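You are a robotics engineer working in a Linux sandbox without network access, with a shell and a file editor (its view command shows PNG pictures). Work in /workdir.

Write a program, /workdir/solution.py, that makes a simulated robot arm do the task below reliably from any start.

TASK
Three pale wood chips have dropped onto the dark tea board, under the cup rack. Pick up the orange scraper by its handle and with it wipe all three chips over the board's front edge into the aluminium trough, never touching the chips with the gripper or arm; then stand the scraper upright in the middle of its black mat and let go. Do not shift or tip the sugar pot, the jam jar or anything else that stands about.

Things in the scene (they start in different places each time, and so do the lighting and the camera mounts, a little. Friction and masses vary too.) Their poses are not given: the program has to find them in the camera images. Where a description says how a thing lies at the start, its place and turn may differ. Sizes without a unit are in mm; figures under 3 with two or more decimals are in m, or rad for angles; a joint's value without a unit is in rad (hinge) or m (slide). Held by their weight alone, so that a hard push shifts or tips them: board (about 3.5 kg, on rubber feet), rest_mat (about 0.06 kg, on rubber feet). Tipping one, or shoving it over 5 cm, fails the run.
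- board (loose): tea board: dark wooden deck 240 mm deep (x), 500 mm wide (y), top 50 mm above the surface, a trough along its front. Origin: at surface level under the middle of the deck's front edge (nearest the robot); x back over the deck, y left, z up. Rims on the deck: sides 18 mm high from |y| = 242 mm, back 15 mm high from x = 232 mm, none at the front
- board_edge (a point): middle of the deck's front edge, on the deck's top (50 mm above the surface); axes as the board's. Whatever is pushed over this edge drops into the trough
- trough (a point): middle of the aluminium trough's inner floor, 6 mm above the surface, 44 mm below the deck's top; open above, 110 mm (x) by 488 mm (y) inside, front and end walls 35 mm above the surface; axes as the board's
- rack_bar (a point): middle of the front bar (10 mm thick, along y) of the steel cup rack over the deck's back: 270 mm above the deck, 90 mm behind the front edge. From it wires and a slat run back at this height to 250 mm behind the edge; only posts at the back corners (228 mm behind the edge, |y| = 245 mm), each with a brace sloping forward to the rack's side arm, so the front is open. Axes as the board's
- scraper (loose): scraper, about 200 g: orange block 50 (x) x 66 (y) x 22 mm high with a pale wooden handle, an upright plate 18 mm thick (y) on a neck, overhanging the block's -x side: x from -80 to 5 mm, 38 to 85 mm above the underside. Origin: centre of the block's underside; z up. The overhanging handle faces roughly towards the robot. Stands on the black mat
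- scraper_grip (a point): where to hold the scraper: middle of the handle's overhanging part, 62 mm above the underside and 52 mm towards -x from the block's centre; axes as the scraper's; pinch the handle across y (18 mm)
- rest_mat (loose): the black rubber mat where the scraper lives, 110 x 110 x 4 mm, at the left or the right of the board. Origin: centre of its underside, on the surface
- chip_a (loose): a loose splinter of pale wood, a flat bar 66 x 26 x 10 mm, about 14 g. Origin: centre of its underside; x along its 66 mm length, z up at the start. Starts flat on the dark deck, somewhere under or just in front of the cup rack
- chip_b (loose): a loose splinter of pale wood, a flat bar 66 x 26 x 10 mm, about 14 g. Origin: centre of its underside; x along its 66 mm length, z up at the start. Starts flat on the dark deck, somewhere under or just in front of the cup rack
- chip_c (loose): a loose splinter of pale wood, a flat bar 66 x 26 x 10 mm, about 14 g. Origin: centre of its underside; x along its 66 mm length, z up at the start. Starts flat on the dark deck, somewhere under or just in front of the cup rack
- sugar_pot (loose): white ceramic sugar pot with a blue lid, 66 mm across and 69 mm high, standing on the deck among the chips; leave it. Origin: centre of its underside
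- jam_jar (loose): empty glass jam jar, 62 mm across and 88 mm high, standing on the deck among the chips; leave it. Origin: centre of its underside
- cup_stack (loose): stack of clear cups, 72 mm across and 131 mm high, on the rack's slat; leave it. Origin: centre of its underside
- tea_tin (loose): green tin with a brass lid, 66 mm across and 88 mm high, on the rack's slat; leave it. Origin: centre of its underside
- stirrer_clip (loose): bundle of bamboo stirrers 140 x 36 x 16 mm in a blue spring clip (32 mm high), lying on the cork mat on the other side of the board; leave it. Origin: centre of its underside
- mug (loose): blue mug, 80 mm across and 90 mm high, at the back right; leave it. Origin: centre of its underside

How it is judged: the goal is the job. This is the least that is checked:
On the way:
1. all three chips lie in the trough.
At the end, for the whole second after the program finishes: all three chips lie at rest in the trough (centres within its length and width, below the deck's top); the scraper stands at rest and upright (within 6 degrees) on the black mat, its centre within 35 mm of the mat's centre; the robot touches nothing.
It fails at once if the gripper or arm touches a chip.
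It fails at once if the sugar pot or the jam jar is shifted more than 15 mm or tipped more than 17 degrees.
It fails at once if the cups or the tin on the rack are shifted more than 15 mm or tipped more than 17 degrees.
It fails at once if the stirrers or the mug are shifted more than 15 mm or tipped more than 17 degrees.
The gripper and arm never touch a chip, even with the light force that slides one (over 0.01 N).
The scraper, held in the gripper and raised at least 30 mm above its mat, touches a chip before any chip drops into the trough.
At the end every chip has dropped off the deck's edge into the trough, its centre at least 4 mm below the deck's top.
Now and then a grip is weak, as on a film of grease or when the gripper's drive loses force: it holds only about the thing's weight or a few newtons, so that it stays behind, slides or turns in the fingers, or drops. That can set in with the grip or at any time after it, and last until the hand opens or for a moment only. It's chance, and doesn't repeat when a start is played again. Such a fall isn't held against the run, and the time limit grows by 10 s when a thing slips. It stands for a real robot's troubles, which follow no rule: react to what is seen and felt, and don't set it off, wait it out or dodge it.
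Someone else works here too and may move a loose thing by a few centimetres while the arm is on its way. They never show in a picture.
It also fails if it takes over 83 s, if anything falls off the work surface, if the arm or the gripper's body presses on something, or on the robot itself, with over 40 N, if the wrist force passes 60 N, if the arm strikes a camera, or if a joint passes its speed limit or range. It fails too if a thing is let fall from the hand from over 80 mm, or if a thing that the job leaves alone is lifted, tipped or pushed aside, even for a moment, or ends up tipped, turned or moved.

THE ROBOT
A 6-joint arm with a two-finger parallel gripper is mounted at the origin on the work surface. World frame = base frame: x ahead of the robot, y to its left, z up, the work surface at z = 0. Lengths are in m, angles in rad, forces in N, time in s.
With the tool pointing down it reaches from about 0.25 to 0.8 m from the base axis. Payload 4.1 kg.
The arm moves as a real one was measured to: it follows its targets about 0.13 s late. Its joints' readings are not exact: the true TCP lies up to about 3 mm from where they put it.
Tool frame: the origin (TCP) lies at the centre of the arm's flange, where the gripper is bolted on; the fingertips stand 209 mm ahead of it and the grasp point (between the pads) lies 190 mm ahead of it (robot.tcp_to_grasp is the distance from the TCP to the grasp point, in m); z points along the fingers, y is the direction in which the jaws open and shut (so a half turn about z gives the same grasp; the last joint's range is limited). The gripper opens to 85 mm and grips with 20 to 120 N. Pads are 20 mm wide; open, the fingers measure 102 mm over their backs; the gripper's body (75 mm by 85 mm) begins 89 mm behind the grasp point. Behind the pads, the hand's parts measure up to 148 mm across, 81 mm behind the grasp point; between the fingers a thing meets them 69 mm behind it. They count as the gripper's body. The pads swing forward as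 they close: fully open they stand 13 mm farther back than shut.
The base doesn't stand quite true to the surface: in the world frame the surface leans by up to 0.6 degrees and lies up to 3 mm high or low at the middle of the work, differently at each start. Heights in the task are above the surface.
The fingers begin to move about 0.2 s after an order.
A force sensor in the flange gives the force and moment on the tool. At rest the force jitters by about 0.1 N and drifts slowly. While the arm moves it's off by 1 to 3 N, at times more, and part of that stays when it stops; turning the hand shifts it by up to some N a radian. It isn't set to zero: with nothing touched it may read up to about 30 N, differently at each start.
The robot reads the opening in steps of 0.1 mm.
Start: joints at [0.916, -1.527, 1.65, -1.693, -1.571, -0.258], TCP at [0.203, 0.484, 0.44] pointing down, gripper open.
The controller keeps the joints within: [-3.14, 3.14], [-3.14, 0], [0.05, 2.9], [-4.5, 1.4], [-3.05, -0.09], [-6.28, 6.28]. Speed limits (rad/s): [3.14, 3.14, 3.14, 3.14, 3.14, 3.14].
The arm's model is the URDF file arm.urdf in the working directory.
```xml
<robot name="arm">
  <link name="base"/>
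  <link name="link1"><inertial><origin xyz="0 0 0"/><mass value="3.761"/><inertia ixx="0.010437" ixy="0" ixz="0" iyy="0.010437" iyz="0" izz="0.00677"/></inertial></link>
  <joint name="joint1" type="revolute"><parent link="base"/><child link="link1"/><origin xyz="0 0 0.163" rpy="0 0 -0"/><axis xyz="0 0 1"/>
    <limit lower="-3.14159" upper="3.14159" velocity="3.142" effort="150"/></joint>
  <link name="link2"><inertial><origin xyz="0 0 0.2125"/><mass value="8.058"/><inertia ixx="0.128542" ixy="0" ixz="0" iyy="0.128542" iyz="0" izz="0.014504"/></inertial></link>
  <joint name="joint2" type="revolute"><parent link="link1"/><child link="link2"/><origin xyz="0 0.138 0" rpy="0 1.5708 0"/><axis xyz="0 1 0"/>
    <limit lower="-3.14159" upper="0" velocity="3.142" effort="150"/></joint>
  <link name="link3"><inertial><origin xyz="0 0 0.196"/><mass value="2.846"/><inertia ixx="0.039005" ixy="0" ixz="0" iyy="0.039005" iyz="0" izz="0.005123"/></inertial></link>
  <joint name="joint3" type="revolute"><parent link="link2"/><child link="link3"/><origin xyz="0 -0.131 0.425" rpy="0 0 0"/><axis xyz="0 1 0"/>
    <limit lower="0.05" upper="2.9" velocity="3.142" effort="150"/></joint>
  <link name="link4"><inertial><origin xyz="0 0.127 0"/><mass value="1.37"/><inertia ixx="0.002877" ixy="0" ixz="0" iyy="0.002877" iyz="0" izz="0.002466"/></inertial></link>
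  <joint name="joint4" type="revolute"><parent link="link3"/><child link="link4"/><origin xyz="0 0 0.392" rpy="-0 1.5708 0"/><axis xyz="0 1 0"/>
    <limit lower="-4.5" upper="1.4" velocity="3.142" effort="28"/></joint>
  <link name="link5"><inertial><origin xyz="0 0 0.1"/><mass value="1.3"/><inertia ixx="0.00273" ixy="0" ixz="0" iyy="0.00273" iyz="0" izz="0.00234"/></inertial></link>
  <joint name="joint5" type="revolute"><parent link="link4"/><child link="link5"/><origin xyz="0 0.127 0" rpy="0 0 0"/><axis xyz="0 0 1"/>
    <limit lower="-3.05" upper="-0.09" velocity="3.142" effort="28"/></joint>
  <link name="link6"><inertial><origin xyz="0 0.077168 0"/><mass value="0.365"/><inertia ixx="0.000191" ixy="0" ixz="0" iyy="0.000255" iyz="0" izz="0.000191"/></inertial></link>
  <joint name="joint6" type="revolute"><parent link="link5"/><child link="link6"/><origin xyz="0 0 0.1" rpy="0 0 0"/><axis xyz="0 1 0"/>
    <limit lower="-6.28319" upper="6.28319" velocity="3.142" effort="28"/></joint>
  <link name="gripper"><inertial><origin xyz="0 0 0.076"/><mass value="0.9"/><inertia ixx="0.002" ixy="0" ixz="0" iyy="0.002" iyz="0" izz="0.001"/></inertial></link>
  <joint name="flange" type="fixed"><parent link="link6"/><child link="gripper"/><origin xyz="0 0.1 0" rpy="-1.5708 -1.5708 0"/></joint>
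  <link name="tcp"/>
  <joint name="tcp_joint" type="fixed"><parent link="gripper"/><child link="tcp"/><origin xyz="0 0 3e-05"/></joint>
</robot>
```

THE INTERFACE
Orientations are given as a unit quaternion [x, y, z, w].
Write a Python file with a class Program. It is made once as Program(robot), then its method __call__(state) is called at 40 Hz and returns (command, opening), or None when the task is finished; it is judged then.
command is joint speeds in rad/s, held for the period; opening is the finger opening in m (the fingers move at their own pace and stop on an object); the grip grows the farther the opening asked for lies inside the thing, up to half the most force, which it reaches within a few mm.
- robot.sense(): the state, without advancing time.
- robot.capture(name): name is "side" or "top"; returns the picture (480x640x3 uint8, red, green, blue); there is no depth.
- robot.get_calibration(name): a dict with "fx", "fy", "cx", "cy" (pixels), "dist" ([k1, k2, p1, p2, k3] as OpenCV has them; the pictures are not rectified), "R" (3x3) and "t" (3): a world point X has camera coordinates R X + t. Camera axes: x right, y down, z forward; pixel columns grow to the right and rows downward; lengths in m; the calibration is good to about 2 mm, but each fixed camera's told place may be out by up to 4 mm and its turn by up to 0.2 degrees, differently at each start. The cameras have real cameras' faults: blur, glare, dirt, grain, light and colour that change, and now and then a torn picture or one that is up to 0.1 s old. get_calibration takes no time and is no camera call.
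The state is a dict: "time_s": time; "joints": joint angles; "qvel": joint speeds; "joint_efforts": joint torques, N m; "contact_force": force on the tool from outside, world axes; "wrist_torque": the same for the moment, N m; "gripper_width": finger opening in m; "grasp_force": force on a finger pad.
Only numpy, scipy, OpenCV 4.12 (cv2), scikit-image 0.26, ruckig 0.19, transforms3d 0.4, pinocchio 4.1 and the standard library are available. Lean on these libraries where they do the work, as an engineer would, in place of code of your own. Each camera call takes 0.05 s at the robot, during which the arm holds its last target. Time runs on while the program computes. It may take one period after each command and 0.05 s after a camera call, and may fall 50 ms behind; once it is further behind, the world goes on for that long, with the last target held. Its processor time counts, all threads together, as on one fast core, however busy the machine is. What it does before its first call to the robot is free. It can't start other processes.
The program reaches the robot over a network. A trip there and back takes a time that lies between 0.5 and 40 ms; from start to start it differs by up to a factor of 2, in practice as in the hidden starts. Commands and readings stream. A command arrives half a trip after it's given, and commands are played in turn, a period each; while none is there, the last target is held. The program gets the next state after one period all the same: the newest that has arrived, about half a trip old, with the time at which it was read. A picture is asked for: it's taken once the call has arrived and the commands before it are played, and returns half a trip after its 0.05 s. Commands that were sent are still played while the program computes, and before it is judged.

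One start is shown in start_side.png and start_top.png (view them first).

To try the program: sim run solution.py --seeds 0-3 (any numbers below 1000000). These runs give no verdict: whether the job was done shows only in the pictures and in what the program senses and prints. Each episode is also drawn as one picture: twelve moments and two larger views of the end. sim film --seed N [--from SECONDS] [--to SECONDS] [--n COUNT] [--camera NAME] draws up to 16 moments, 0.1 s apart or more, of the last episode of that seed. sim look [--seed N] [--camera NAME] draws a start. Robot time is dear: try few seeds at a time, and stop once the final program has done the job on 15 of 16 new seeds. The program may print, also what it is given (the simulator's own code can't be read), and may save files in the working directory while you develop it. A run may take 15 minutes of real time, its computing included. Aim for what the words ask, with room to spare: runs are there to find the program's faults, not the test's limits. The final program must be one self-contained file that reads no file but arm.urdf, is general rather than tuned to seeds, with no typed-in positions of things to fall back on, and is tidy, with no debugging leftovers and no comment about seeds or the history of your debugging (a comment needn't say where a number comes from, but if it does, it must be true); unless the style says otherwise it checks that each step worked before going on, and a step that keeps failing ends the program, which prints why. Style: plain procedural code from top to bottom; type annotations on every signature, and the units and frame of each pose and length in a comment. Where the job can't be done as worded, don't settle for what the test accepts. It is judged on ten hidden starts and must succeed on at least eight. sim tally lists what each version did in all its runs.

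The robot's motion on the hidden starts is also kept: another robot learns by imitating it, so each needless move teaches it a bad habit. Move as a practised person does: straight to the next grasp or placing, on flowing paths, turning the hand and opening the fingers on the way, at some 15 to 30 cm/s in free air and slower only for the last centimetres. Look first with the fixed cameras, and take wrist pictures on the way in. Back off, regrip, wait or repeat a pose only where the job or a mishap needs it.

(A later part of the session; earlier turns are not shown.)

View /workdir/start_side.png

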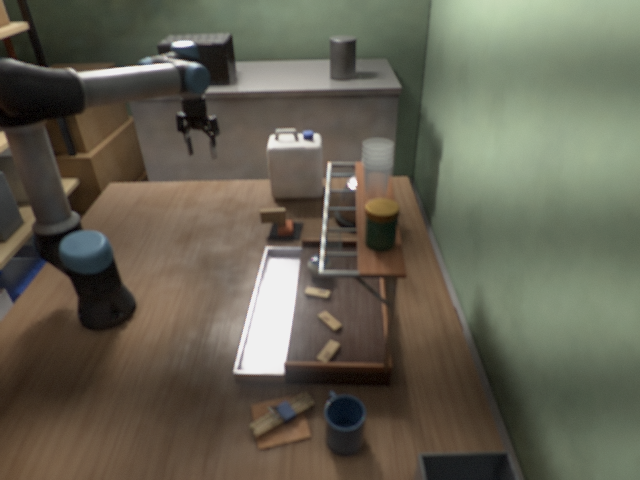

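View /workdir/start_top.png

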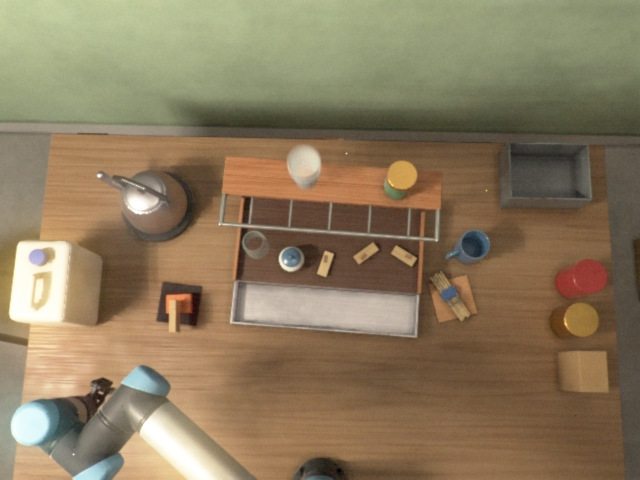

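```bash
cd /workdir; python3 - <<'E'
import pickle,numpy as np,cv2
rows=[]
for s in (20,22,14,8):
    d=pickle.load(open(f'data/s{s}.pkl','rb'))
    rows.append(np.hstack([cv2.resize(i[:,:,::-1],None,fx=.8,fy=.8,interpolation=cv2.INTER_AREA) for i in d['top']]))
cv2.imwrite('pics/o.png',np.vstack(rows))
E
```

View /workdir/pics/o.png

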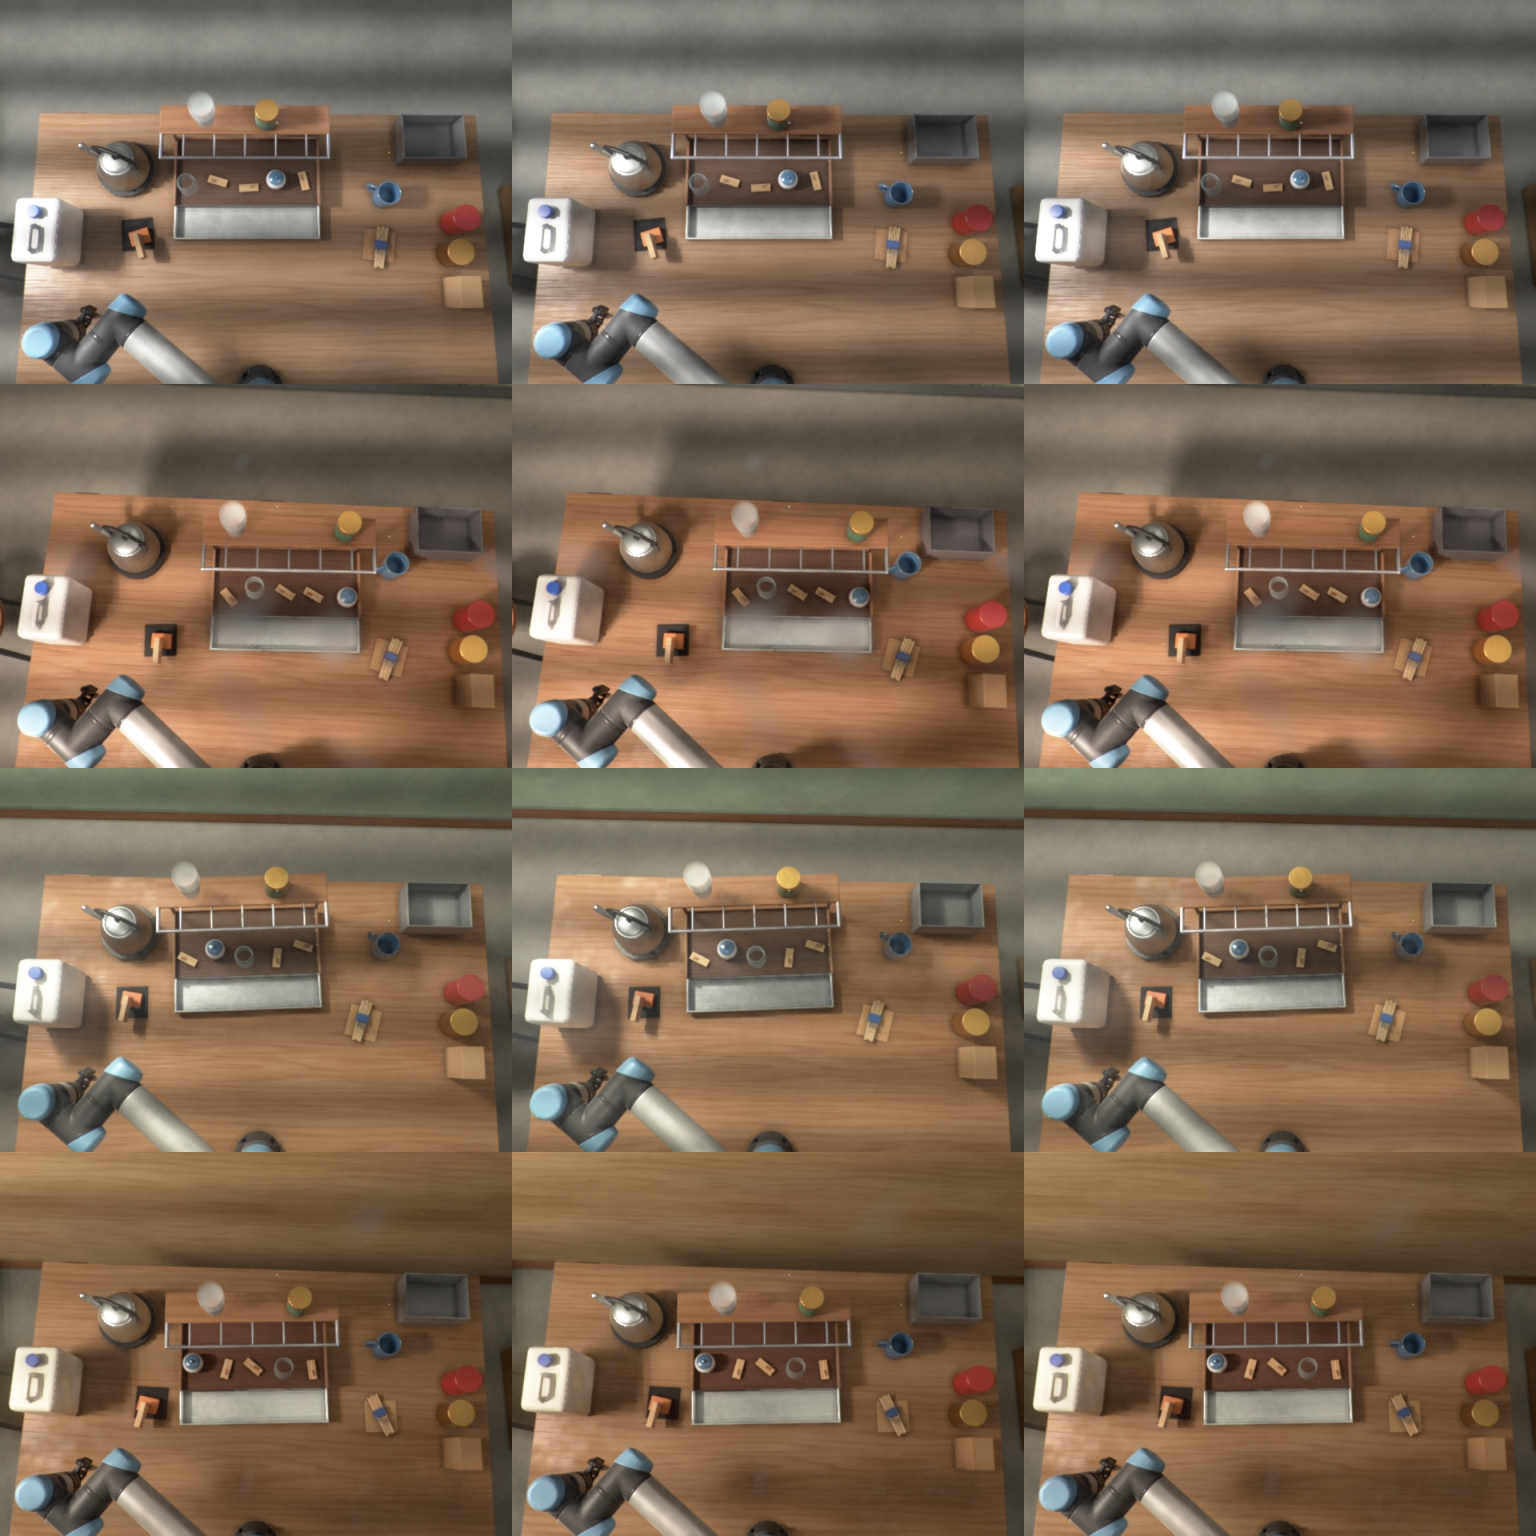

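```bash
cd /workdir; cat > solution.py <<'E'
"""Wipe three chips off the tea board with the scraper, then stand the scraper on its mat.

The hand holds the scraper tilted, so that the wrist stays in front of the cup rack. Each chip gets
one stroke: in over the chip, down behind it until the deck is felt, and out over the front edge.
Things are found by fitting their known outlines to the top camera's picture.

Lengths are in m, angles in rad, forces in N, times in s. Frames:
  world  the robot's base frame: x ahead, y left, z up from the work surface.
  board  origin at surface level under the middle of the deck's front edge; x back, y left, z up.
  own    a thing's own frame; origin at the centre of its underside, z up.
A "pose" is a 4x4 matrix. A "hand" is [x, y, z, yaw, tilt] in the world frame: the grasp point, the
heading of the fingers, and how far they lean forward from pointing straight down.
"""
from __future__ import annotations

import itertools
from dataclasses import dataclass, field
from typing import Any, Generator, NamedTuple, Optional, Sequence

import cv2
import numpy as np
import pinocchio as pin
import ruckig

Array = np.ndarray
Command = tuple[Array, float]            # joint speeds (rad/s) and finger opening (m)
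Steps = Generator[Command, dict, Any]    # yields a command each period and is sent the next state

# The scene.
DECK_Z = 0.050           # m above the surface: top of the deck
TROUGH_Z = 0.006         # m above the surface: floor of the trough
MAT_Z = 0.004            # m above the surface: top of the mat
RIM_Y = 0.242            # m, board frame: inner face of the side rims
TROUGH_X = -0.116        # m, board frame: outer face of the trough's front wall
BAR_XZ = (0.090, 0.320)  # m, board frame: the rack's front bar
BLOCK_X, BLOCK_Y = 0.025, 0.033          # m, scraper's own frame: half sizes of its block
POT_RADIUS = 0.033       # m
JAR_RADIUS = 0.038       # m, with an allowance for the finger links, which pass close over its top
CHIP_COUNT = 3

# The robot and its motion.
PERIOD = 0.025           # s
REACH = (0.25, 0.80)     # m from the base axis
WRIST_BACK = 0.29        # m from the grasp point back to the wrist's centre
WRIST_ROOM = 0.22        # m: nearest the wrist's centre is brought to the base axis for a grasp
GRIP = np.array([-0.052, 0.0, 0.065])    # m, scraper's own frame: where the handle is pinched
TILT = np.radians(40.0)  # rad: the hand's lean while wiping
STANDOFF = 0.08          # m back along the fingers from a grasp
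CARRY_Z = DECK_Z + 0.026  # m above the surface: the carried scraper's underside, over chips and rims
SKIM = 0.0025            # m between the deck and the scraper's underside in a stroke
WIDE, NARROW = 0.070, 0.044              # m: finger openings away from and among the things on the deck
FAST, BRISK, GENTLE, FEEL = 0.28, 0.20, 0.13, 0.015   # m/s
HELD_WIDTH = (0.012, 0.022)              # m: finger openings that mean the handle is between the pads
FIRM = 35.0              # N on a pad
BUMP = 15.0              # N of sudden change at the wrist
MAX_PICKS, MAX_STROKES, MAX_LOOKS = 6, 8, 3


class Failure(Exception):
    """The job cannot go on."""


class BadGrip(Exception):
    """The scraper is lost, or is badly held while it stands on something: let go and take it again."""


class Bump(Exception):
    """The hand or the scraper ran into something."""


# ---------------------------------------------------------------- geometry

def frame(xyz: Sequence[float], yaw: float = 0.0, pitch: float = 0.0) -> Array:
    """Pose at xyz (m, parent frame), turned by yaw about z and then by pitch about its own y (rad)."""
    pose = np.eye(4)
    pose[:3, :3] = pin.rpy.rpyToMatrix(0.0, float(pitch), float(yaw))
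    pose[:3, 3] = xyz
    return pose


def apply(pose: Array, points: Array) -> Array:
    """Points (..., 3; m) given in a pose's own frame, expressed in its parent frame."""
    return points @ pose[:3, :3].T + pose[:3, 3]


def relative(base: Array, pose: Array) -> Array:
    """A world pose expressed in the frame of another world pose, base."""
    return np.linalg.inv(base) @ pose


def yaw_of(pose: Array) -> float:
    """Heading (rad) of a pose about its parent frame's z."""
    return float(np.arctan2(-pose[0, 1], pose[1, 1]))


def shifted(pose: Array, step: Sequence[float]) -> Array:
    """A world pose moved by step[:3] (m, world axes) and turned about the vertical by step[3] (rad)."""
    moved = frame((0, 0, 0), step[3]) @ pose
    moved[:3, 3] = pose[:3, 3] + step[:3]
    return moved


def box(x: Sequence[float], y: Sequence[float], z: Sequence[float]) -> Array:
    """Corners of a box, or of a flat face, from its extents (m, own frame)."""
    return np.array(list(itertools.product(x, y, z)))


def rings(*circles: tuple[float, float]) -> Array:
    """Points on level circles about z, each circle given as (radius, height) (m, own frame)."""
    turns = np.linspace(0.0, 2 * np.pi, 16, endpoint=False)
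    return np.array([(radius * np.cos(a), radius * np.sin(a), z) for radius, z in circles for a in turns])


# ---------------------------------------------------------------- fitting outlines to a picture

class Part(NamedTuple):
    """A convex part of a thing. In a model, later parts hide earlier ones."""
    corners: Array                       # m, own frame
    tint: tuple[float, float, float]     # mix of red, green and blue in which it outshines its surroundings


class View(NamedTuple):
    """A smoothed picture, its gradients along columns and rows, and its camera's calibration."""
    image: Array
    slopes: tuple[Array, ...]
    camera: dict[str, Any]


class Fit(NamedTuple):
    """Where a thing was found."""
    pose: Array                          # world frame
    score: float                         # about 0 for no outline there, towards 1 for a sharp one


Model = Sequence[Part]                   # all sizes below: m, own frame
BLUE = (0.0, 0.0, 1.0)
BOARD = [Part(box((TROUGH_X, -0.003), (-0.25, 0.25), (0.035,)), BLUE),                   # trough
         Part(box((0.085, 0.095), (-0.25, 0.25), (BAR_XZ[1],)), BLUE),                   # rack's bar
         *(Part(box((0.105, 0.160), (y - 0.004, y + 0.004), (BAR_XZ[1],)), BLUE)         # its arms and wires
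           for y in (-0.245, -0.18, -0.09, 0.0, 0.09, 0.18, 0.245))]
BLOCK = [Part(box((-BLOCK_X, BLOCK_X), (-BLOCK_Y, BLOCK_Y), (0.0, 0.022)), (1.0, -1.0, 0.0))]
SCRAPER = [*BLOCK,
           Part(box((-0.080, 0.005), (-0.009, 0.009), (0.038, 0.085)), (0.0, 0.6, 0.0)),  # handle
           Part(box((-0.080, 0.005), (-0.009, 0.009), (0.085,)), (0.0, 0.35, 0.15))]      # its top face
MAT = [Part(box((-0.055, 0.055), (-0.055, 0.055), (0.0, MAT_Z)), (-1.0, 0.0, 0.0))]
CHIP = [Part(box((-0.033, 0.033), (-0.013, 0.013), (0.010,)), (1.0, 0.5, -1.5))]
POT = [Part(rings((0.033, 0.025), (0.033, 0.035)), BLUE),
       Part(rings((0.024, 0.056)), (-1.0, 0.0, 1.0))]                                    # lid
JAR = [Part(rings((0.031, 0.002), (0.031, 0.080), (0.029, 0.088)), (-0.5, 0.0, 1.5)),
       Part(rings((0.025, 0.088)), (0.5, 0.0, -1.5))]                                    # mouth
SEEN = 0.3                               # least score that counts as having found a thing


def make_view(picture: Array, camera: dict[str, Any], blur: float = 0.8) -> View:
    """Smooth a picture (blur in pixels) and take its gradients."""
    image = cv2.GaussianBlur(picture.astype(np.float32), (0, 0), blur)
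    return View(image, tuple(cv2.Sobel(image, cv2.CV_32F, dx, 1 - dx, scale=0.125) for dx in (1, 0)), camera)


def look(robot: Any) -> View:
    """Take a picture with the top camera."""
    return make_view(robot.capture("top"), robot.get_calibration("top"))


def project(camera: dict[str, Any], points: Array) -> Array:
    """Pixels (..., 2) of points (..., 3; m, world frame). Much quicker than cv2.projectPoints for many."""
    seen = points @ np.transpose(camera["R"]) + camera["t"]
    x, y = seen[..., 0] / seen[..., 2], seen[..., 1] / seen[..., 2]
    k1, k2, p1, p2, k3 = camera["dist"]
    r2 = x * x + y * y
    gain = 1 + r2 * (k1 + r2 * (k2 + r2 * k3))
    u = x * gain + 2 * p1 * x * y + p2 * (r2 + 2 * x * x)
    v = y * gain + 2 * p2 * x * y + p1 * (r2 + 2 * y * y)
    return np.stack([camera["fx"] * u + camera["cx"], camera["fy"] * v + camera["cy"]], axis=-1)


def outline(camera: dict[str, Any], model: Model, pose: Array, count: int) -> tuple[Array, Array, Array]:
    """Up to count points (m, own frame) on the visible outlines of a model's parts at a world pose,
    with their inward normals in the picture and their tints."""
    hulls = []
    for part in model:
        pixels = project(camera, apply(pose, part.corners)).astype(np.float32)
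        order = cv2.convexHull(pixels, returnPoints=False).ravel()
        hulls.append((part.corners[order], pixels[order]))
    spacing = sum(cv2.arcLength(pixels, True) for _, pixels in hulls) / count
    points, normals, tints = [], [], []
    for i, (corners, pixels) in enumerate(hulls):
        sides = np.roll(pixels, -1, axis=0) - pixels
        lengths = np.linalg.norm(sides, axis=1) + 1e-9
        ends = np.cumsum(lengths)
        along = np.arange(spacing / 2, ends[-1], spacing)
        side = np.searchsorted(ends, along)
        share = (1 - (ends[side] - along) / lengths[side])[:, None]
        spots = (pixels[side] + share * sides[side]).tolist()
        visible = np.array([all(cv2.pointPolygonTest(hull, spot, True) < -1 for _, hull in hulls[i + 1:])
                            for spot in spots], dtype=bool)
        points.append((corners[side] + share * (np.roll(corners, -1, axis=0) - corners)[side])[visible])
        normals.append((sides[:, ::-1] * (-1, 1) / lengths[:, None])[side][visible])
        tints.append(np.tile(model[i].tint, (visible.sum(), 1)))
    return np.vstack(points), np.vstack(normals), np.vstack(tints)


def grid(x: float, y: float, step: float, turn: float = 0.0) -> Array:
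    """Level steps (see shifted) covering +-x and +-y (m, world axes) and +-turn (rad)."""
    xs, ys = (step * np.arange(-round(half / step), round(half / step) + 1) for half in (x, y))
    turns = np.linspace(-turn, turn, 7 if turn else 1)
    return np.stack(np.meshgrid(xs, ys, [0.0], turns), axis=-1).reshape(-1, 4)


def scan(view: View, model: Model, pose: Array, steps: Array, count: int) -> Fit:
    """Of the steps (see shifted) from a world pose, the one that best lays count outline points on edges."""
    points, normals, tints = outline(view.camera, model, pose, count)
    pixels = project(view.camera, apply(pose, points))
    rates = np.stack([project(view.camera, apply(shifted(pose, 1e-3 * unit), points)) - pixels
                      for unit in np.eye(4)]) / 1e-3
    u, v = (np.float32(pixels[:, k]) + np.float32(steps) @ np.float32(rates[..., k]) for k in (0, 1))
    rise = sum(np.einsum("spc,pc->sp", cv2.remap(slope, u, v, cv2.INTER_LINEAR), np.float32(tints * normals[:, [k]]))
               for k, slope in enumerate(view.slopes))
    scores = (rise / (np.abs(rise) + 6.0)).mean(axis=1)      # saturates, so a few strong edges don't win
    return Fit(shifted(pose, steps[scores.argmax()]), float(scores.max()))


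def score_of(fit: Fit) -> float:
    """Sort key for fits."""
    return fit.score


def refine(view: View, model: Model, pose: Array, turn: float) -> Fit:
    """Best fit within about 10 mm and turn (rad) of a world pose."""
    for scale in (1.0, 0.6, 0.25):
        pose, score = scan(view, model, pose, scale * grid(0.006, 0.006, 0.002, turn), 30 + 25 * len(model))
    return Fit(pose, score)


def locate(view: View, model: Model, guesses: Sequence[Array], steps: Array, turn: float) -> Fit:
    """Best fit over the steps (see shifted) from any of the guessed world poses, refined by up to turn (rad)."""
    rough = sorted((scan(view, model, guess, steps, 20 + 12 * len(model)) for guess in guesses), key=score_of)
    return max((refine(view, model, fit.pose, turn) for fit in rough[-2:]), key=score_of)


def turned(pose: Array, span: float, step: float) -> list[Array]:
    """Copies of a world pose turned about the vertical through +-span in steps (rad)."""
    return [shifted(pose, (0, 0, 0, step * k)) for k in range(-round(span / step), round(span / step) + 1)]


# ---------------------------------------------------------------- finding the things

@dataclass
class Scene:
    """Where the camera last saw things; all poses in the world frame."""
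    board: Fit
    mat: Fit
    pot: Fit
    jar: Fit
    scraper: Array
    chips: list[Array]                   # those still on the deck


def find_chips(view: View, board: Array, xs: tuple[float, float], z: float,
               scraper: Optional[Array] = None) -> list[Array]:
    """World poses of the chips with centres between xs (m, board frame) that lie z (m) above the surface.
    board is a world pose; so is scraper, whose pale handle is to be ignored."""
    cell = 0.003                         # m per pixel of the plan view
    rows, columns = np.arange(xs[0] - 0.015, xs[1], cell), np.arange(-0.234, 0.235, cell)
    points = np.stack(np.meshgrid(rows, columns, [z + 0.010], indexing="ij"), axis=-1)[:, :, 0]
    pixels = np.float32(project(view.camera, apply(board, points)))
    plan = cv2.remap(view.image, pixels, None, cv2.INTER_LINEAR)
    yellow = plan @ np.float32(CHIP[0].tint)
    layers = np.dstack([yellow, plan[..., 1] if z == DECK_Z else yellow])    # on the deck chips are bright too
    layers = cv2.morphologyEx(layers, cv2.MORPH_OPEN, cv2.getStructuringElement(cv2.MORPH_ELLIPSE, (5, 5)),
                              borderValue=0)
    pale = cv2.morphologyEx(layers, cv2.MORPH_TOPHAT, np.ones((17, 17), np.uint8)).min(axis=2)
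    if scraper is not None:
        cover = np.zeros(view.image.shape[:2], np.uint8)
        for part in SCRAPER:
            cv2.fillConvexPoly(cover, cv2.convexHull(np.int32(project(view.camera, apply(scraper, part.corners)))), 1)
        pale[cv2.remap(cv2.dilate(cover, np.ones((7, 7), np.uint8)), pixels, None, cv2.INTER_NEAREST) > 0] = 0
    chips = []
    for _ in range(2 * CHIP_COUNT):
        _, peak, _, (column, row) = cv2.minMaxLoc(cv2.GaussianBlur(pale, (0, 0), 3.0))
        if peak < 8 or len(chips) == CHIP_COUNT:
            break
        near = np.linalg.norm(points - points[row, column], axis=-1) < 0.042
        blob = cv2.moments(np.uint8(near & (pale > 0.6 * peak)))
        centre = (rows[0] + cell * blob["m01"] / blob["m00"], columns[0] + cell * blob["m10"] / blob["m00"], z)
        yaw = 0.5 * np.arctan2(2 * blob["mu11"], blob["mu02"] - blob["mu20"])
        fit = refine(view, CHIP, board @ frame(centre, yaw), 0.25)
        local = np.abs(apply(relative(fit.pose, board), points))
        pale[(local[..., 0] < 0.039) & (local[..., 1] < 0.019)] = 0
        if fit.score > 0.42 and xs[0] < relative(board, fit.pose)[0, 3] < xs[1]:
            chips.append(fit.pose)
    return chips


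def chips_on_deck(view: View, board: Array, scraper: Optional[Array] = None) -> list[Array]:
    """World poses of the chips on the deck; board and scraper are world poses."""
    return find_chips(view, board, (-0.005, 0.23), DECK_Z, scraper)


def find_standing(view: View, board: Array, model: Model, taken: Sequence[Array]) -> Fit:
    """Find a round thing on the deck, away from other things; board and taken are world poses."""
    fits = []
    for y in (-0.16, 0.0, 0.16):         # m, board frame: a third of the deck at a time, as perspective differs
        guess, steps = board @ frame((0.11, y, DECK_Z)), grid(0.09, 0.08, 0.004)
        for other in taken:
            steps = steps[np.linalg.norm(guess[:2, 3] + steps[:, :2] - other[:2, 3], axis=1) > 0.04]
        fits.append(locate(view, model, [guess], steps, 0.0))
    return max(fits, key=score_of)


def survey(robot: Any) -> Scene:
    """Find everything from scratch."""
    for _ in range(MAX_LOOKS):
        view = look(robot)
        ahead = turned(frame((np.mean(REACH), 0.0, 0.0)), 0.26, 0.043)
        rough = locate(make_view(view.image, view.camera, 1.5), BOARD, ahead, grid(0.2, 0.18, 0.01), 0.03)
        board = refine(view, BOARD, rough.pose, 0.01)
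        chips = chips_on_deck(view, board.pose)
        pot = find_standing(view, board.pose, POT, chips)
        jar = find_standing(view, board.pose, JAR, [*chips, pot.pose])
        pairs = []
        for y in (-0.42, 0.42):          # m, board frame: the surface on either side of the board
            beside = turned(board.pose @ frame((-0.06, y, 0.0)), 0.7, 0.175)
            mat = locate(view, MAT, beside, grid(0.16, 0.13, 0.006), 0.1)
            on_mat = turned(frame(mat.pose[:3, 3] + (0, 0, MAT_Z)), 1.0, 0.2)
            pairs.append((mat, locate(view, SCRAPER, on_mat, grid(0.04, 0.04, 0.004), 0.12)))
        mat, scraper = pairs[int(np.argmax([a.score + b.score for a, b in pairs]))]
        fits = {"board": board, "sugar pot": pot, "jam jar": jar, "mat": mat, "scraper": scraper}
        missing = [name for name, fit in fits.items() if fit.score < SEEN] + ["chips"] * (len(chips) < CHIP_COUNT)
        if not missing:
            return Scene(board, mat, pot, jar, scraper.pose, chips)
    raise Failure("cannot find the " + " or the ".join(missing))


def track(view: View, model: Model, known: Fit, turn: float) -> Fit:
    """Follow a thing if someone has moved it, or turned it by up to turn (rad); a hidden one stays as known."""
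    here = scan(view, model, known.pose, grid(0.002, 0.002, 0.002), 30 + 12 * len(model))
    if here.score > 0.8 * known.score:
        return known
    fit = locate(view, model, turned(known.pose, turn, turn / 2 or 1.0), grid(0.05, 0.05, 0.004), turn / 3)
    return Fit(fit.pose, known.score) if fit.score > max(here.score + 0.1, 0.7 * known.score) else known


def update(view: View, scene: Scene) -> None:
    """Bring the scene, all but the scraper's pose, up to date with a picture."""
    scene.board = track(view, BOARD, scene.board, 0.1)
    scene.mat = track(view, MAT, scene.mat, 0.35)
    scene.pot = track(view, POT, scene.pot, 0.0)
    scene.jar = track(view, JAR, scene.jar, 0.0)
    scene.chips = chips_on_deck(view, scene.board.pose, scene.scraper)


def support(scene: Scene, pose: Array) -> float:
    """Height (m above the surface) of what lies under a world pose."""
    x, y = relative(scene.board.pose, pose)[:2, 3]
    if abs(y) < 0.25 and TROUGH_X < x < 0.24:
        return DECK_Z if x > 0 else TROUGH_Z
    return MAT_Z if np.abs(relative(scene.mat.pose, pose)[:2, 3]).max() < 0.055 else 0.0


def find_scraper(robot: Any, scene: Scene) -> View:
    """Find the free-standing scraper, first near where it last was, then farther and at any heading.
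    Sets scene.scraper and returns the picture."""
    for _ in range(MAX_LOOKS):
        view = look(robot)
        guess = frame((*scene.scraper[:2, 3], support(scene, scene.scraper)), yaw_of(scene.scraper))
        fit = locate(view, SCRAPER, turned(guess, 0.4, 0.2), grid(0.044, 0.044, 0.004), 0.12)
        if fit.score < 0.4:
            wider = locate(view, SCRAPER, turned(guess, 3.0, 0.3), grid(0.14, 0.14, 0.005), 0.15)
            fit = max(fit, wider, key=score_of)
        drop = support(scene, fit.pose) - fit.pose[2, 3]
        if abs(drop) > 0.002:
            fit = locate(view, SCRAPER, [shifted(fit.pose, (0, 0, drop, 0))], grid(0.02, 0.02, 0.004), 0.12)
        if fit.score > SEEN:
            scene.scraper = fit.pose
            return view
    raise Failure("cannot see the scraper standing upright")


# ---------------------------------------------------------------- planning a stroke

class Stroke(NamedTuple):
    """World poses of the scraper at deck level, on one straight line."""
    mouth: Array                         # over the trough, where the line is entered and left
    start: Array                         # behind the chip
    end: Array                           # pushing face past the deck's edge


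def aisle_x(scene: Scene) -> float:
    """The x (m, board frame) along which the carried scraper can pass in front of the pot and the jar."""
    nearest = min(relative(scene.board.pose, fit.pose)[0, 3] for fit in (scene.pot, scene.jar))
    return min(-0.025, nearest - POT_RADIUS - BLOCK_X - 0.022)


def plan_stroke(scene: Scene, chip: Array) -> Optional[Stroke]:
    """The straightest, best centred stroke for a chip (world pose) that keeps clear of the pot, the jar,
    the rims and the rack, or None. Positions in here are level, in m, in the board frame."""
    board = scene.board.pose
    heading, offset = (a.ravel() for a in np.meshgrid(np.radians(np.arange(-40, 41, 2.5)), np.linspace(-0.02, 0.02, 21)))
    along = np.stack([np.cos(heading), np.sin(heading)], axis=1)
    across = along[:, ::-1] * (-1, 1)
    centre = relative(board, chip)[:2, 3]
    corners = apply(relative(board, chip), CHIP[0].corners)[:, :2] - centre
    behind = (along @ corners.T).max(axis=1) + BLOCK_X + 0.012
    start = centre + offset[:, None] * across + behind[:, None] * along
    end_x = BLOCK_X * along[:, 0] - BLOCK_Y * np.abs(along[:, 1]) - 0.012
    end, mouth = (start + ((x - start[:, 0]) / along[:, 0])[:, None] * along
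                  for x in (end_x, np.minimum(aisle_x(scene), end_x - 0.02)))

    gaps = []                            # (gap, wanted gap)
    for fit, radius in ((scene.pot, POT_RADIUS), (scene.jar, JAR_RADIUS)):
        for tip, half_width, allowance in ((start + BLOCK_X * along, BLOCK_Y, 0.0),
                                           (centre, (across @ corners.T).max(axis=1), 0.008)):
            away = relative(board, fit.pose)[:2, 3] - tip
            gap = np.hypot(np.maximum((away * along).sum(axis=1), 0.0),
                           np.maximum(np.abs((away * across).sum(axis=1)) - half_width, 0.0)) - radius
            gaps.append((gap + allowance, 0.025))
    side = BLOCK_Y * along[:, 0] + BLOCK_X * np.abs(along[:, 1])
    gaps.append((RIM_Y - side - np.maximum(np.abs(start[:, 1]), np.abs(end[:, 1])), 0.016))
    gaps.append((rack_gap(start[:, 0] + GRIP[0] * along[:, 0], CARRY_Z + GRIP[2], heading, TILT), 0.010))
    for other in scene.chips:
        if other is not chip:
            away = apply(relative(board, other), CHIP[0].corners * [[[1.0]], [[0.5]]]).reshape(-1, 1, 3)[..., :2] - start
            gap = np.maximum(np.abs((away * along).sum(axis=2)) - BLOCK_X, np.abs((away * across).sum(axis=2)) - BLOCK_Y)
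            gaps.append((gap.min(axis=0), 0.010))

    cost = (offset / 0.02) ** 2 + (heading / 0.15) ** 2
    for gap, wanted in gaps:
        cost += np.where(gap > 0.002, (np.maximum(wanted - gap, 0.0) / 0.007) ** 2, np.inf)
    best = int(cost.argmin())
    if np.isinf(cost[best]):
        return None
    return Stroke(*(board @ frame((*spots[best], DECK_Z), heading[best]) for spots in (mouth, start, end)))


def rack_gap(x: Any, z: float, heading: Any, tilt: float) -> Any:
    """Gap (m) between the rack's bar and a hand with its grasp point at x, z (m, board frame),
    headed (rad, board frame) and tilted (rad) as given. x and heading may be arrays."""
    lean = np.arctan(np.tan(tilt) * np.cos(heading))
    return (BAR_XZ[0] - x) * np.cos(lean) + (BAR_XZ[1] - z) * np.sin(lean) - 0.05


def next_stroke(scene: Scene) -> tuple[Array, Stroke]:
    """The chip (world pose) nearest the scraper sideways that can be wiped, and its stroke."""
    distances = [abs(relative(scene.board.pose, chip)[1, 3] - relative(scene.board.pose, scene.scraper)[1, 3])
                 for chip in scene.chips]
    for index in np.argsort(distances):
        stroke = plan_stroke(scene, scene.chips[index])
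        if stroke is not None:
            return scene.chips[index], stroke
    raise Failure("there is no room to get the scraper behind the remaining chips")


# ---------------------------------------------------------------- moving the arm

@dataclass
class Arm:
    """The robot, its kinematics and what it was last told."""
    robot: Any
    model: pin.Model
    data: pin.Data
    flange: Array                        # pose of the TCP in the grasp point's frame
    state: dict[str, Any]
    joints: Array                        # rad, commanded
    hand: Array                          # commanded
    opening: float                       # m, commanded
    bias: Array                          # m, world axes: held scraper as the camera sees it, less as the joints say
    forces: list[Array] = field(default_factory=list)        # N, world axes: the latest wrist readings


class Leg(NamedTuple):
    """A straight piece of a path."""
    goal: Array                          # a hand
    speed: float                         # m/s
    blend: float = 0.0                   # m before the goal at which the next leg sets in


def connect(robot: Any, model: pin.Model) -> Arm:
    """Set up the arm's record, taking that of the two equal grasps which needs the smaller turn."""
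    state = robot.sense()
    arm = Arm(robot, model, model.createData(), frame((0, 0, -robot.tcp_to_grasp)), state,
              np.array(state["joints"]), np.zeros(5), WIDE, np.zeros(3))
    if abs(measured_hand(arm)[3]) > np.pi / 2:
        arm.flange = arm.flange @ frame((0, 0, 0), np.pi)
    arm.hand = measured_hand(arm)
    return arm


def hand_pose(hand: Array) -> Array:
    """World pose of the grasp point, z along the fingers."""
    return frame(hand[:3], hand[3], np.pi - hand[4])


def measured_hand(arm: Arm) -> Array:
    """The hand according to the latest joint readings."""
    pin.framesForwardKinematics(arm.model, arm.data, np.asarray(arm.state["joints"]))
    pose = arm.data.oMf[arm.model.getFrameId("tcp")].homogeneous @ np.linalg.inv(arm.flange)
    fingers = shifted(pose, (0, 0, 0, -yaw_of(pose)))[:3, 2]
    return np.array([*pose[:3, 3], yaw_of(pose), np.arctan2(fingers[0], -fingers[2])])


def tick(arm: Arm, hand: Array) -> Steps:
    """Spend one period bringing the arm's target to a hand."""
    goal, tcp, joints = pin.SE3(hand_pose(hand) @ arm.flange), arm.model.getFrameId("tcp"), arm.joints.copy()
    for _ in range(3):
        pin.framesForwardKinematics(arm.model, arm.data, joints)
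        error = pin.log6(arm.data.oMf[tcp].actInv(goal)).vector
        joints += np.linalg.solve(pin.computeFrameJacobian(arm.model, arm.data, joints, tcp), error)
    if np.any(joints < arm.model.lowerPositionLimit + 0.01) or np.any(joints > arm.model.upperPositionLimit - 0.01):
        raise Failure("the way leads out of the arm's range")
    speeds = (joints - arm.joints) / PERIOD
    speeds /= max(1.0, np.abs(speeds / (0.75 * arm.model.velocityLimit)).max())
    arm.joints, arm.hand = arm.joints + speeds * PERIOD, hand
    arm.state = yield speeds, arm.opening
    arm.forces = [*arm.forces[-15:], np.asarray(arm.state["contact_force"])]


def force_change(arm: Arm) -> Array:
    """Wrist force (N, world axes) over its recent level, which removes the sensor's offset and drift."""
    return arm.forces[-1] - np.median(arm.forces, axis=0)


def holds(arm: Arm) -> bool:
    """Whether the fingers stand as they do with the handle between them."""
    return HELD_WIDTH[0] < arm.state["gripper_width"] < HELD_WIDTH[1]


def is_firm(arm: Arm) -> bool:
    """Whether the handle is between the fingers and they press on it properly."""
    return holds(arm) and arm.state["grasp_force"] > FIRM


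def path(start: Array, legs: Sequence[Leg]) -> Array:
    """One hand per period, from a hand along the legs. Legs overlap in time, which rounds the corners."""
    pieces, begin, here = [], 0, start
    for leg in legs:
        length = max(float(np.linalg.norm((leg.goal - here) * (1, 1, 1, 0.25, 0.25))), 1e-6)    # 1 rad = 0.25 m
        request, profile = ruckig.InputParameter(1), ruckig.Trajectory(1)
        request.target_position = [length]
        request.max_velocity, request.max_acceleration, request.max_jerk = [leg.speed], [0.9], [8.0]
        ruckig.Ruckig(1).calculate(request, profile)
        times = np.minimum(np.arange(PERIOD, profile.duration + 1.001 * PERIOD, PERIOD), profile.duration)
        gone = np.array([profile.at_time(t)[0][0] for t in times])
        pieces.append((begin, np.outer(gone / length, leg.goal - here)))
        begin, here = begin + int(np.sum(length - gone > leg.blend)), leg.goal
    hands = np.tile(start, (max(first + len(piece) for first, piece in pieces), 1))
    for first, piece in pieces:
        hands[first:first + len(piece)] += piece
        hands[first + len(piece):] += piece[-1]
    return hands


def follow(arm: Arm, hands: Array) -> Steps:
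    """Play a path; at a bump, give way and raise Bump."""
    for hand in hands:
        yield from tick(arm, hand)
        if np.linalg.norm(force_change(arm)) > BUMP:
            yield from settle_at(arm, measured_hand(arm))
            raise Bump("ran into something")


def settle_at(arm: Arm, hand: Array) -> Steps:
    """Bring the target, which runs ahead of the arm, quickly back to a hand."""
    goal = hand.copy()
    goal[3] = np.unwrap([arm.hand[3], hand[3]])[1]
    for between in np.linspace(arm.hand, goal, 4)[1:]:
        yield from tick(arm, between)


def carry(arm: Arm, legs: Sequence[Leg], low: float = -np.inf) -> Steps:
    """Move with the scraper. Raises BadGrip if it is lost, or if the grip weakens while the grasp point
    is below low (m, world frame), where the scraper can be let go of on the spot."""
    for hand in path(arm.hand, legs):
        yield from follow(arm, [hand])
        if not holds(arm):
            raise BadGrip("the scraper slipped out of the fingers")
        if hand[2] < low and not is_firm(arm):
            raise BadGrip("the grip is weak")


def touch_down(arm: Arm, legs: Sequence[Leg], stand: Array) -> Steps:
    """Go along the legs, then lower the scraper until it is felt to touch; stand is the hand at which that
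    is expected. Returns the hand at the touch, or None if the scraper gave way instead."""
    moments = []                         # N m about the jaws' axis, along which a touch turns the hand
    for hand in path(arm.hand, [*legs, Leg(raised(stand, 0.007), GENTLE, 0.001), Leg(raised(stand, -0.010), FEEL)]):
        yield from tick(arm, hand)
        moments = [*moments[-15:], hand_pose(hand)[:3, 1] @ arm.state["wrist_torque"]]
        change = force_change(arm)
        if not holds(arm):
            raise BadGrip("the scraper slipped out of the fingers")
        if np.linalg.norm(hand[:2] - stand[:2]) < 0.005 and change[2] > 2.0 and np.median(moments) - moments[-1] > 0.3:
            return np.array([*stand[:2], measured_hand(arm)[2], *stand[3:]])
        if np.linalg.norm(change) > BUMP:
            yield from settle_at(arm, measured_hand(arm))
            raise Bump("ran into something")
    return None


def raised(hand: Array, height: float) -> Array:
    """A hand moved up by height (m)."""
    return hand + (0, 0, height, 0, 0)


def within_reach(hand: Array) -> Array:
    """A hand with its tilt lessened, if need be, so that the wrist keeps away from the base."""
    hand = hand.copy()
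    while hand[4] > 0 and np.linalg.norm(apply(hand_pose(hand), np.array([0, 0, -WRIST_BACK]))[:2]) < WRIST_ROOM:
        hand[4] = max(hand[4] - 0.02, 0.0)
    return hand


def stood_off(hand: Array) -> Array:
    """A hand drawn back along its fingers, clear of the handle."""
    return within_reach(np.array([*apply(hand_pose(hand), np.array([0, 0, -STANDOFF])), *hand[3:]]))


def hand_for(arm: Arm, scraper: Array, tilt: float) -> Array:
    """The hand, tilted as given (rad), that holds the scraper at a world pose as the camera would see it."""
    return np.array([*(apply(scraper, GRIP) - arm.bias), yaw_of(scraper), tilt])


def scraper_at(arm: Arm, hand: Array) -> Array:
    """World pose of the scraper in a hand, as the camera should see it."""
    return frame(hand[:3] + arm.bias, hand[3]) @ frame(-GRIP)


# ---------------------------------------------------------------- the steps of the job

def grasp_for(arm: Arm, scene: Scene) -> Array:
    """The hand with which to take the scraper where it stands; more upright than for wiping if it must be."""
    hand = within_reach(hand_for(arm, scene.scraper, TILT if abs(yaw_of(scene.scraper)) < 1.0 else 0.0))
    local = relative(scene.board.pose, hand_pose(hand))
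    if abs(local[1, 3]) < 0.3 and rack_gap(local[0, 3], local[2, 3], yaw_of(local), hand[4]) < 0.0:
        raise Failure("the rack is in the way of the scraper's handle")
    return hand


def opening_for(scene: Scene) -> float:
    """Finger opening (m) to use around the handle where the scraper stands."""
    return WIDE if abs(relative(scene.board.pose, scene.scraper)[1, 3]) > 0.3 else NARROW


def held_offset(view: View, arm: Arm, span: float) -> Optional[Array]:
    """How far (m, world axes) the held block is seen from where it should be, or None if not within span (m)."""
    expected = scraper_at(arm, arm.hand)
    fit = locate(view, BLOCK, [expected], grid(span, span, 0.003), 0.0)
    return fit.pose[:3, 3] - expected[:3, 3] if fit.score > SEEN else None


def pick_up(arm: Arm, scene: Scene) -> Steps:
    """Go to the scraper, look again from close by, grip its handle and check the grip."""
    arm.opening = opening_for(scene)
    ready = stood_off(grasp_for(arm, scene))
    if np.abs(ready - arm.hand).max() > 0.02:
        via = (arm.hand + ready) / 2
        via[0] = max(via[0], np.sqrt(max(0.39 ** 2 - via[1] ** 2, 0.0)))      # swing wide of the base
        legs = [Leg(within_reach(via), FAST, 0.07)] if abs(ready[1] - arm.hand[1]) > 0.4 else []
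        yield from follow(arm, path(arm.hand, [*legs, Leg(ready, FAST)]))
        find_scraper(arm.robot, scene)

    grasp = grasp_for(arm, scene)
    hands = path(arm.hand, [Leg(stood_off(grasp), BRISK, 0.008), Leg(grasp, GENTLE)])
    yield from follow(arm, hands[:-6])
    arm.opening = 0.0                    # ordered early, as the fingers start late
    yield from follow(arm, hands[-6:])
    gripping = 0
    for _ in range(round(1.2 / PERIOD)):
        yield from tick(arm, grasp)
        gripping += is_firm(arm)
        if gripping == 4:
            break
    if not is_firm(arm):
        raise BadGrip("the grip is weak" if holds(arm) else "the fingers missed the handle")

    if grasp[4] == TILT:                 # the fingers have centred the handle, which shows the camera's error
        offset = held_offset(look(arm.robot), arm, 0.015)
        if offset is None or abs(offset[:2] @ (np.cos(grasp[3]), np.sin(grasp[3]))) > 0.008:
            raise BadGrip("the handle is not held in its middle")
        arm.bias = arm.bias + offset


def still_square(arm: Arm, view: View) -> bool:
    """Whether the scraper still sits in the fingers as it was gripped. Turning or sliding in them shows
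    as a shift along the heading; a picture that puts this in doubt is checked with another."""
    for attempt in range(2):
        offset = held_offset(look(arm.robot) if attempt else view, arm, 0.021)
        if offset is not None and abs(offset[:2] @ (np.cos(arm.hand[3]), np.sin(arm.hand[3]))) < 0.006:
            return is_firm(arm)
    return False


def route(arm: Arm, scene: Scene, start: Array, goal: Array, height: float = CARRY_Z) -> list[Leg]:
    """Legs that take the scraper from one hand to above another: up to height (m above the surface),
    out in front of the things on the deck, and along the board."""
    board, aisle = scene.board.pose, aisle_x(scene)
    source, target = (relative(board, scraper_at(arm, hand)) for hand in (start, goal))
    over_board = abs(source[1, 3]) < 0.3
    legs = [Leg(raised(start, height - source[2, 3]), BRISK, 0.012 if over_board else 0.035)]
    if source[0, 3] > aisle + 0.005:
        slant = np.tan(np.clip(yaw_of(source), -0.8, 0.8)) if over_board else 0.0
        out = frame((aisle, source[1, 3] + (aisle - source[0, 3]) * slant, height))
        legs.append(Leg(np.array([*hand_for(arm, board @ shifted(out, (0, 0, 0, yaw_of(source))), 0.0)[:3], *start[3:]]),
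                        BRISK, 0.012 if over_board else 0.03))
    if target[0, 3] > aisle + 0.005:
        legs.append(Leg(hand_for(arm, board @ frame((aisle, target[1, 3], height), yaw_of(target)), goal[4]), FAST, 0.03))
    return [*legs, Leg(raised(goal, height - target[2, 3]), FAST, 0.03)]


def rest_hand(arm: Arm, scene: Scene, ahead: float = 0.0) -> Array:
    """The hand that stands the scraper in the middle of the mat, or ahead (m, along its heading) of that."""
    rest = frame(scene.mat.pose[:3, 3] + (0, 0, MAT_Z), yaw_of(scene.board.pose)) @ frame((ahead, 0, 0))
    return hand_for(arm, rest, arm.hand[4])


def wipe(arm: Arm, scene: Scene) -> Steps:
    """Wipe chip after chip, looking before each stroke, and bring the scraper over its mat.
    Returns True there once the deck is seen to be clear, or False at once if the scraper has shifted."""
    legs: list[Leg] = []                 # the last stroke, played together with the way on so that they flow
    low = arm.hand[2] + 0.02
    level = 0.0                          # m: how much higher than expected the deck was last felt
    scene.scraper = scraper_at(arm, arm.hand)
    for _ in range(MAX_STROKES):
        start = legs[-1].goal if legs else arm.hand
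        to_mat = not scene.chips
        if to_mat:
            rest = rest_hand(arm, scene)
            legs += [*route(arm, scene, start, rest), Leg(raised(rest, 0.025), BRISK)]
        else:
            legs += route(arm, scene, start, hand_for(arm, next_stroke(scene)[1].mouth, TILT), CARRY_Z + level)
        yield from carry(arm, legs, low)

        view = look(arm.robot)
        scene.scraper = scraper_at(arm, arm.hand)
        if not still_square(arm, view):
            return False
        update(view, scene)
        legs, low = [], -np.inf
        if to_mat and not scene.chips:
            return True
        if to_mat or not scene.chips:
            continue

        chip, stroke = next_stroke(scene)
        mouth, start, end = (raised(hand_for(arm, pose, TILT), level) for pose in stroke)
        clear = CARRY_Z - DECK_Z
        touch = yield from touch_down(arm, [Leg(raised(mouth, clear), BRISK, 0.004),
                                            Leg(raised(start, clear), FAST, 0.02)], start)
        if touch is None or not is_firm(arm):
            raise BadGrip("the scraper gave way in the fingers on the deck")
        rise = touch[2] - start[2]
        yield from settle_at(arm, touch)
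        legs = [Leg(raised(touch, SKIM), GENTLE, 0.002), Leg(raised(end, rise + SKIM), GENTLE, 0.012),
                Leg(raised(mouth, clear), BRISK, 0.025)]
        low = touch[2] + SKIM + 0.002
        level = float(np.clip(level + rise, -0.006, 0.006))
        scene.chips = [other for other in scene.chips if other is not chip]
        scene.scraper = stroke.mouth
    raise Failure("chips are still on the deck after every stroke allowed")


def put_back(arm: Arm, scene: Scene, square: bool) -> Steps:
    """Stand the scraper on its mat. If square, it is already over the mat and well held. If not, it may
    hang nose down, so it is carried higher and set down farther ahead."""
    rest = rest_hand(arm, scene, 0.0 if square else 0.02)
    if np.linalg.norm(rest[:2] - arm.hand[:2]) > 0.06:
        legs = route(arm, scene, arm.hand, rest, CARRY_Z + 0.012)
    else:
        legs = [Leg(np.array([*rest[:2], arm.hand[2], *rest[3:]]), BRISK, 0.005)]
    touch = yield from touch_down(arm, legs, rest)
    arm.opening = WIDE
    if touch is not None:
        yield from settle_at(arm, touch)


def let_go(arm: Arm, scene: Scene) -> Steps:
    """Open the fingers and draw them back off the handle."""
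    scene.scraper = scraper_at(arm, arm.hand)
    arm.opening = opening_for(scene)
    for _ in range(round(1.5 / PERIOD)):
        yield from tick(arm, arm.hand)
        if arm.state["gripper_width"] > 0.032:
            yield from follow(arm, path(arm.hand, [Leg(stood_off(arm.hand), BRISK)]))
            return
    raise Failure("the fingers do not open")


def use_scraper(arm: Arm, scene: Scene) -> Steps:
    """Take the scraper, wipe for as long as it is well held, and stand it on its mat."""
    try:
        yield from pick_up(arm, scene)
    except Bump as bump:
        raise BadGrip("the fingers ran into something") from bump
    square = False
    if arm.hand[4] == TILT:              # a more upright grip only serves to bring it back to the mat
        try:
            square = yield from wipe(arm, scene)
        except Bump:
            print("the scraper ran into something")
        if not square:
            print("the scraper may have shifted in the fingers: standing it on the mat")
    yield from put_back(arm, scene, square)


def run(robot: Any, model: pin.Model) -> Steps:
    """The whole job."""
    arm = connect(robot, model)
    scene = survey(robot)
    for _ in range(MAX_PICKS):
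        try:
            yield from use_scraper(arm, scene)
        except BadGrip as mishap:
            print(f"{mishap}: taking the scraper again")
        yield from let_go(arm, scene)
        view = find_scraper(robot, scene)
        update(view, scene)
        off_centre = float(np.linalg.norm(scene.scraper[:2, 3] - scene.mat.pose[:2, 3]))      # m
        if not scene.chips and off_centre < 0.018:
            count = len(find_chips(view, scene.board.pose, (TROUGH_X, 0.0), TROUGH_Z))
            print(f"finished: deck clear, {count} chips made out in the trough, "
                  f"scraper {1000 * off_centre:.0f} mm from the middle of its mat")
            return
    raise Failure("the scraper has been taken as often as allowed")


class Program:
    """Plays the job one period at a time."""

    def __init__(self, robot: Any) -> None:
        cv2.setNumThreads(1)
        self.steps = run(robot, pin.buildModelFromUrdf("arm.urdf"))
        self.started = False

    def __call__(self, state: dict[str, Any]) -> Optional[Command]:
        try:
            command = self.steps.send(state if self.started else None)
        except StopIteration:
            return None
        except (Failure, Bump) as reason:
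            print(f"stopped at {state['time_s']:.1f} s: {reason}")
            return None
        self.started = True
        return command
E
cat > t4.py <<'E'
import pickle,time,sys,glob
from solution import *
cv2.setNumThreads(1)
class R:
    def __init__(s,d,k): s.d=d;s.k=k;s.n=0
    def capture(s,n): s.n+=1; return s.d[n][s.k]
    def get_calibration(s,n): return s.d['cal'][n]
for s in range(24):
    d=pickle.load(open(f'data/s{s}.pkl','rb')); out=[]
    for k in range(3):
        t=time.time()
        try: sc=survey(R(d,k))
        except Failure as e: print(s,k,e); continue
        t1=time.time()
        out.append(np.r_[[f.pose[:2,3] for f in(sc.board,sc.mat,sc.pot,sc.jar)]+[sc.scraper[:2,3]]+sorted([c[:2,3] for c in sc.chips],key=lambda c:c[1])].ravel())
    old=(sc.board,sc.mat,sc.pot,sc.jar)
    t2=time.time(); update(look(R(d,0)),sc); t3=time.time()
    st=[plan_stroke(sc,c) for c in sc.chips]; t4=time.time()
    print(s,'spread %.1f'%(np.ptp(out,axis=0).max()*1000),[round(f.score,2) for f in old],[a is b for a,b in zip(old,(sc.board,sc.mat,sc.pot,sc.jar))].count(False),len(sc.chips),
      [(round(np.degrees(yaw_of(relative(sc.board.pose,x.start)))),round(1000*relative(x.start,c)[1,3]),round(1000*relative(sc.board.pose,x.start)[0,3])) for x,c in zip(st,sc.chips)],'%.2f %.3f %.3f'%(t1-t,t3-t2,t4-t3))
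E
OMP_NUM_THREADS=1 python3 t4.py
```

```text
0 spread 0.5 [0.72, 0.7, 0.77, 0.47] 0 3 [(0, 10, 166), (0, 0, 141), (0, 2, 154)] 0.64 0.039 0.006
1 spread 0.5 [0.71, 0.73, 0.77, 0.47] 0 3 [(0, -2, 134), (0, 0, 163), (0, 0, 157)] 0.58 0.044 0.006
2 spread 0.8 [0.68, 0.63, 0.74, 0.53] 0 3 [(0, 0, 123), (0, 6, 145), (0, 0, 167)] 0.64 0.049 0.006
3 spread 0.4 [0.74, 0.73, 0.75, 0.53] 0 3 [(0, 4, 161), (0, 0, 148), (0, -6, 164)] 0.67 0.053 0.009
4 spread 0.5 [0.7, 0.67, 0.73, 0.51] 0 3 [(0, 2, 135), (0, -2, 166), (0, 0, 136)] 0.61 0.046 0.006
5 spread 0.5 [0.72, 0.73, 0.79, 0.59] 0 3 [(0, 0, 142), (0, 6, 139), (0, 0, 117)] 0.64 0.052 0.006
6 spread 0.8 [0.68, 0.61, 0.76, 0.59] 0 3 [(0, 8, 118), (0, 0, 139), (0, -8, 131)] 0.58 0.043 0.006
7 spread 0.5 [0.72, 0.69, 0.76, 0.54] 0 3 [(0, 0, 119), (0, -2, 134), (0, 0, 151)] 0.60 0.045 0.006
8 spread 0.5 [0.74, 0.69, 0.76, 0.6] 0 3 [(0, 0, 141), (0, 0, 143), (0, -4, 132)] 0.61 0.046 0.006
9 spread 1.0 [0.72, 0.71, 0.79, 0.67] 0 3 [(0, -4, 129), (0, 0, 167), (0, 0, 160)] 0.61 0.044 0.006
10 spread 0.4 [0.74, 0.73, 0.77, 0.57] 0 3 [(0, 0, 137), (0, -4, 164), (0, 0, 145)] 0.66 0.069 0.010
11 spread 5.0 [0.71, 0.72, 0.72, 0.52] 0 3 [(0, 0, 138), (0, 0, 167), (0, 0, 129)] 0.59 0.050 0.006
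12 spread 0.5 [0.68, 0.78, 0.75, 0.44] 0 3 [(0, 4, 139), (0, 0, 173), (0, 0, 156)] 0.58 0.050 0.006
13 spread 0.9 [0.68, 0.69, 0.72, 0.51] 0 3 [(0, 2, 142), (0, 0, 109), (-2, -12, 151)] 0.66 0.069 0.007
14 spread 0.6 [0.67, 0.71, 0.73, 0.57] 0 3 [(0, 4, 125), (0, 0, 125), (0, -4, 152)] 0.56 0.044 0.006
15 spread 0.5 [0.76, 0.74, 0.7, 0.56] 0 3 [(0, 0, 135), (0, 0, 162), (0, -2, 148)] 0.73 0.048 0.006
16 spread 0.8 [0.75, 0.72, 0.76, 0.54] 0 3 [(0, 0, 154), (0, 8, 142), (0, -4, 136)] 0.59 0.045 0.006
17 spread 0.5 [0.66, 0.78, 0.79, 0.56] 0 3 [(0, 0, 138), (0, -4, 157), (0, 0, 166)] 0.58 0.043 0.006
18 spread 0.5 [0.72, 0.74, 0.78, 0.6] 0 3 [(0, 0, 133), (0, 0, 155), (0, 0, 156)] 0.57 0.044 0.006
19 spread 0.2 [0.73, 0.7, 0.74, 0.45] 0 3 [(0, 0, 148), (0, 0, 129), (0, 0, 145)] 0.57 0.042 0.006
20 spread 0.7 [0.77, 0.72, 0.77, 0.54] 0 3 [(0, 0, 112), (0, 0, 143), (0, -4, 155)] 0.63 0.046 0.006
21 spread 0.5 [0.68, 0.75, 0.77, 0.54] 0 3 [(0, 0, 132), (0, 0, 127), (0, -4, 154)] 0.57 0.043 0.006
22 spread 1.7 [0.66, 0.76, 0.76, 0.6] 0 3 [(0, -6, 129), (0, 0, 136), (0, 0, 144)] 0.58 0.043 0.006
23 spread 0.5 [0.73, 0.48, 0.73, 0.51] 0 3 [(0, 4, 141), (0, 0, 167), (0, 0, 158)] 0.58 0.045 0.006
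```

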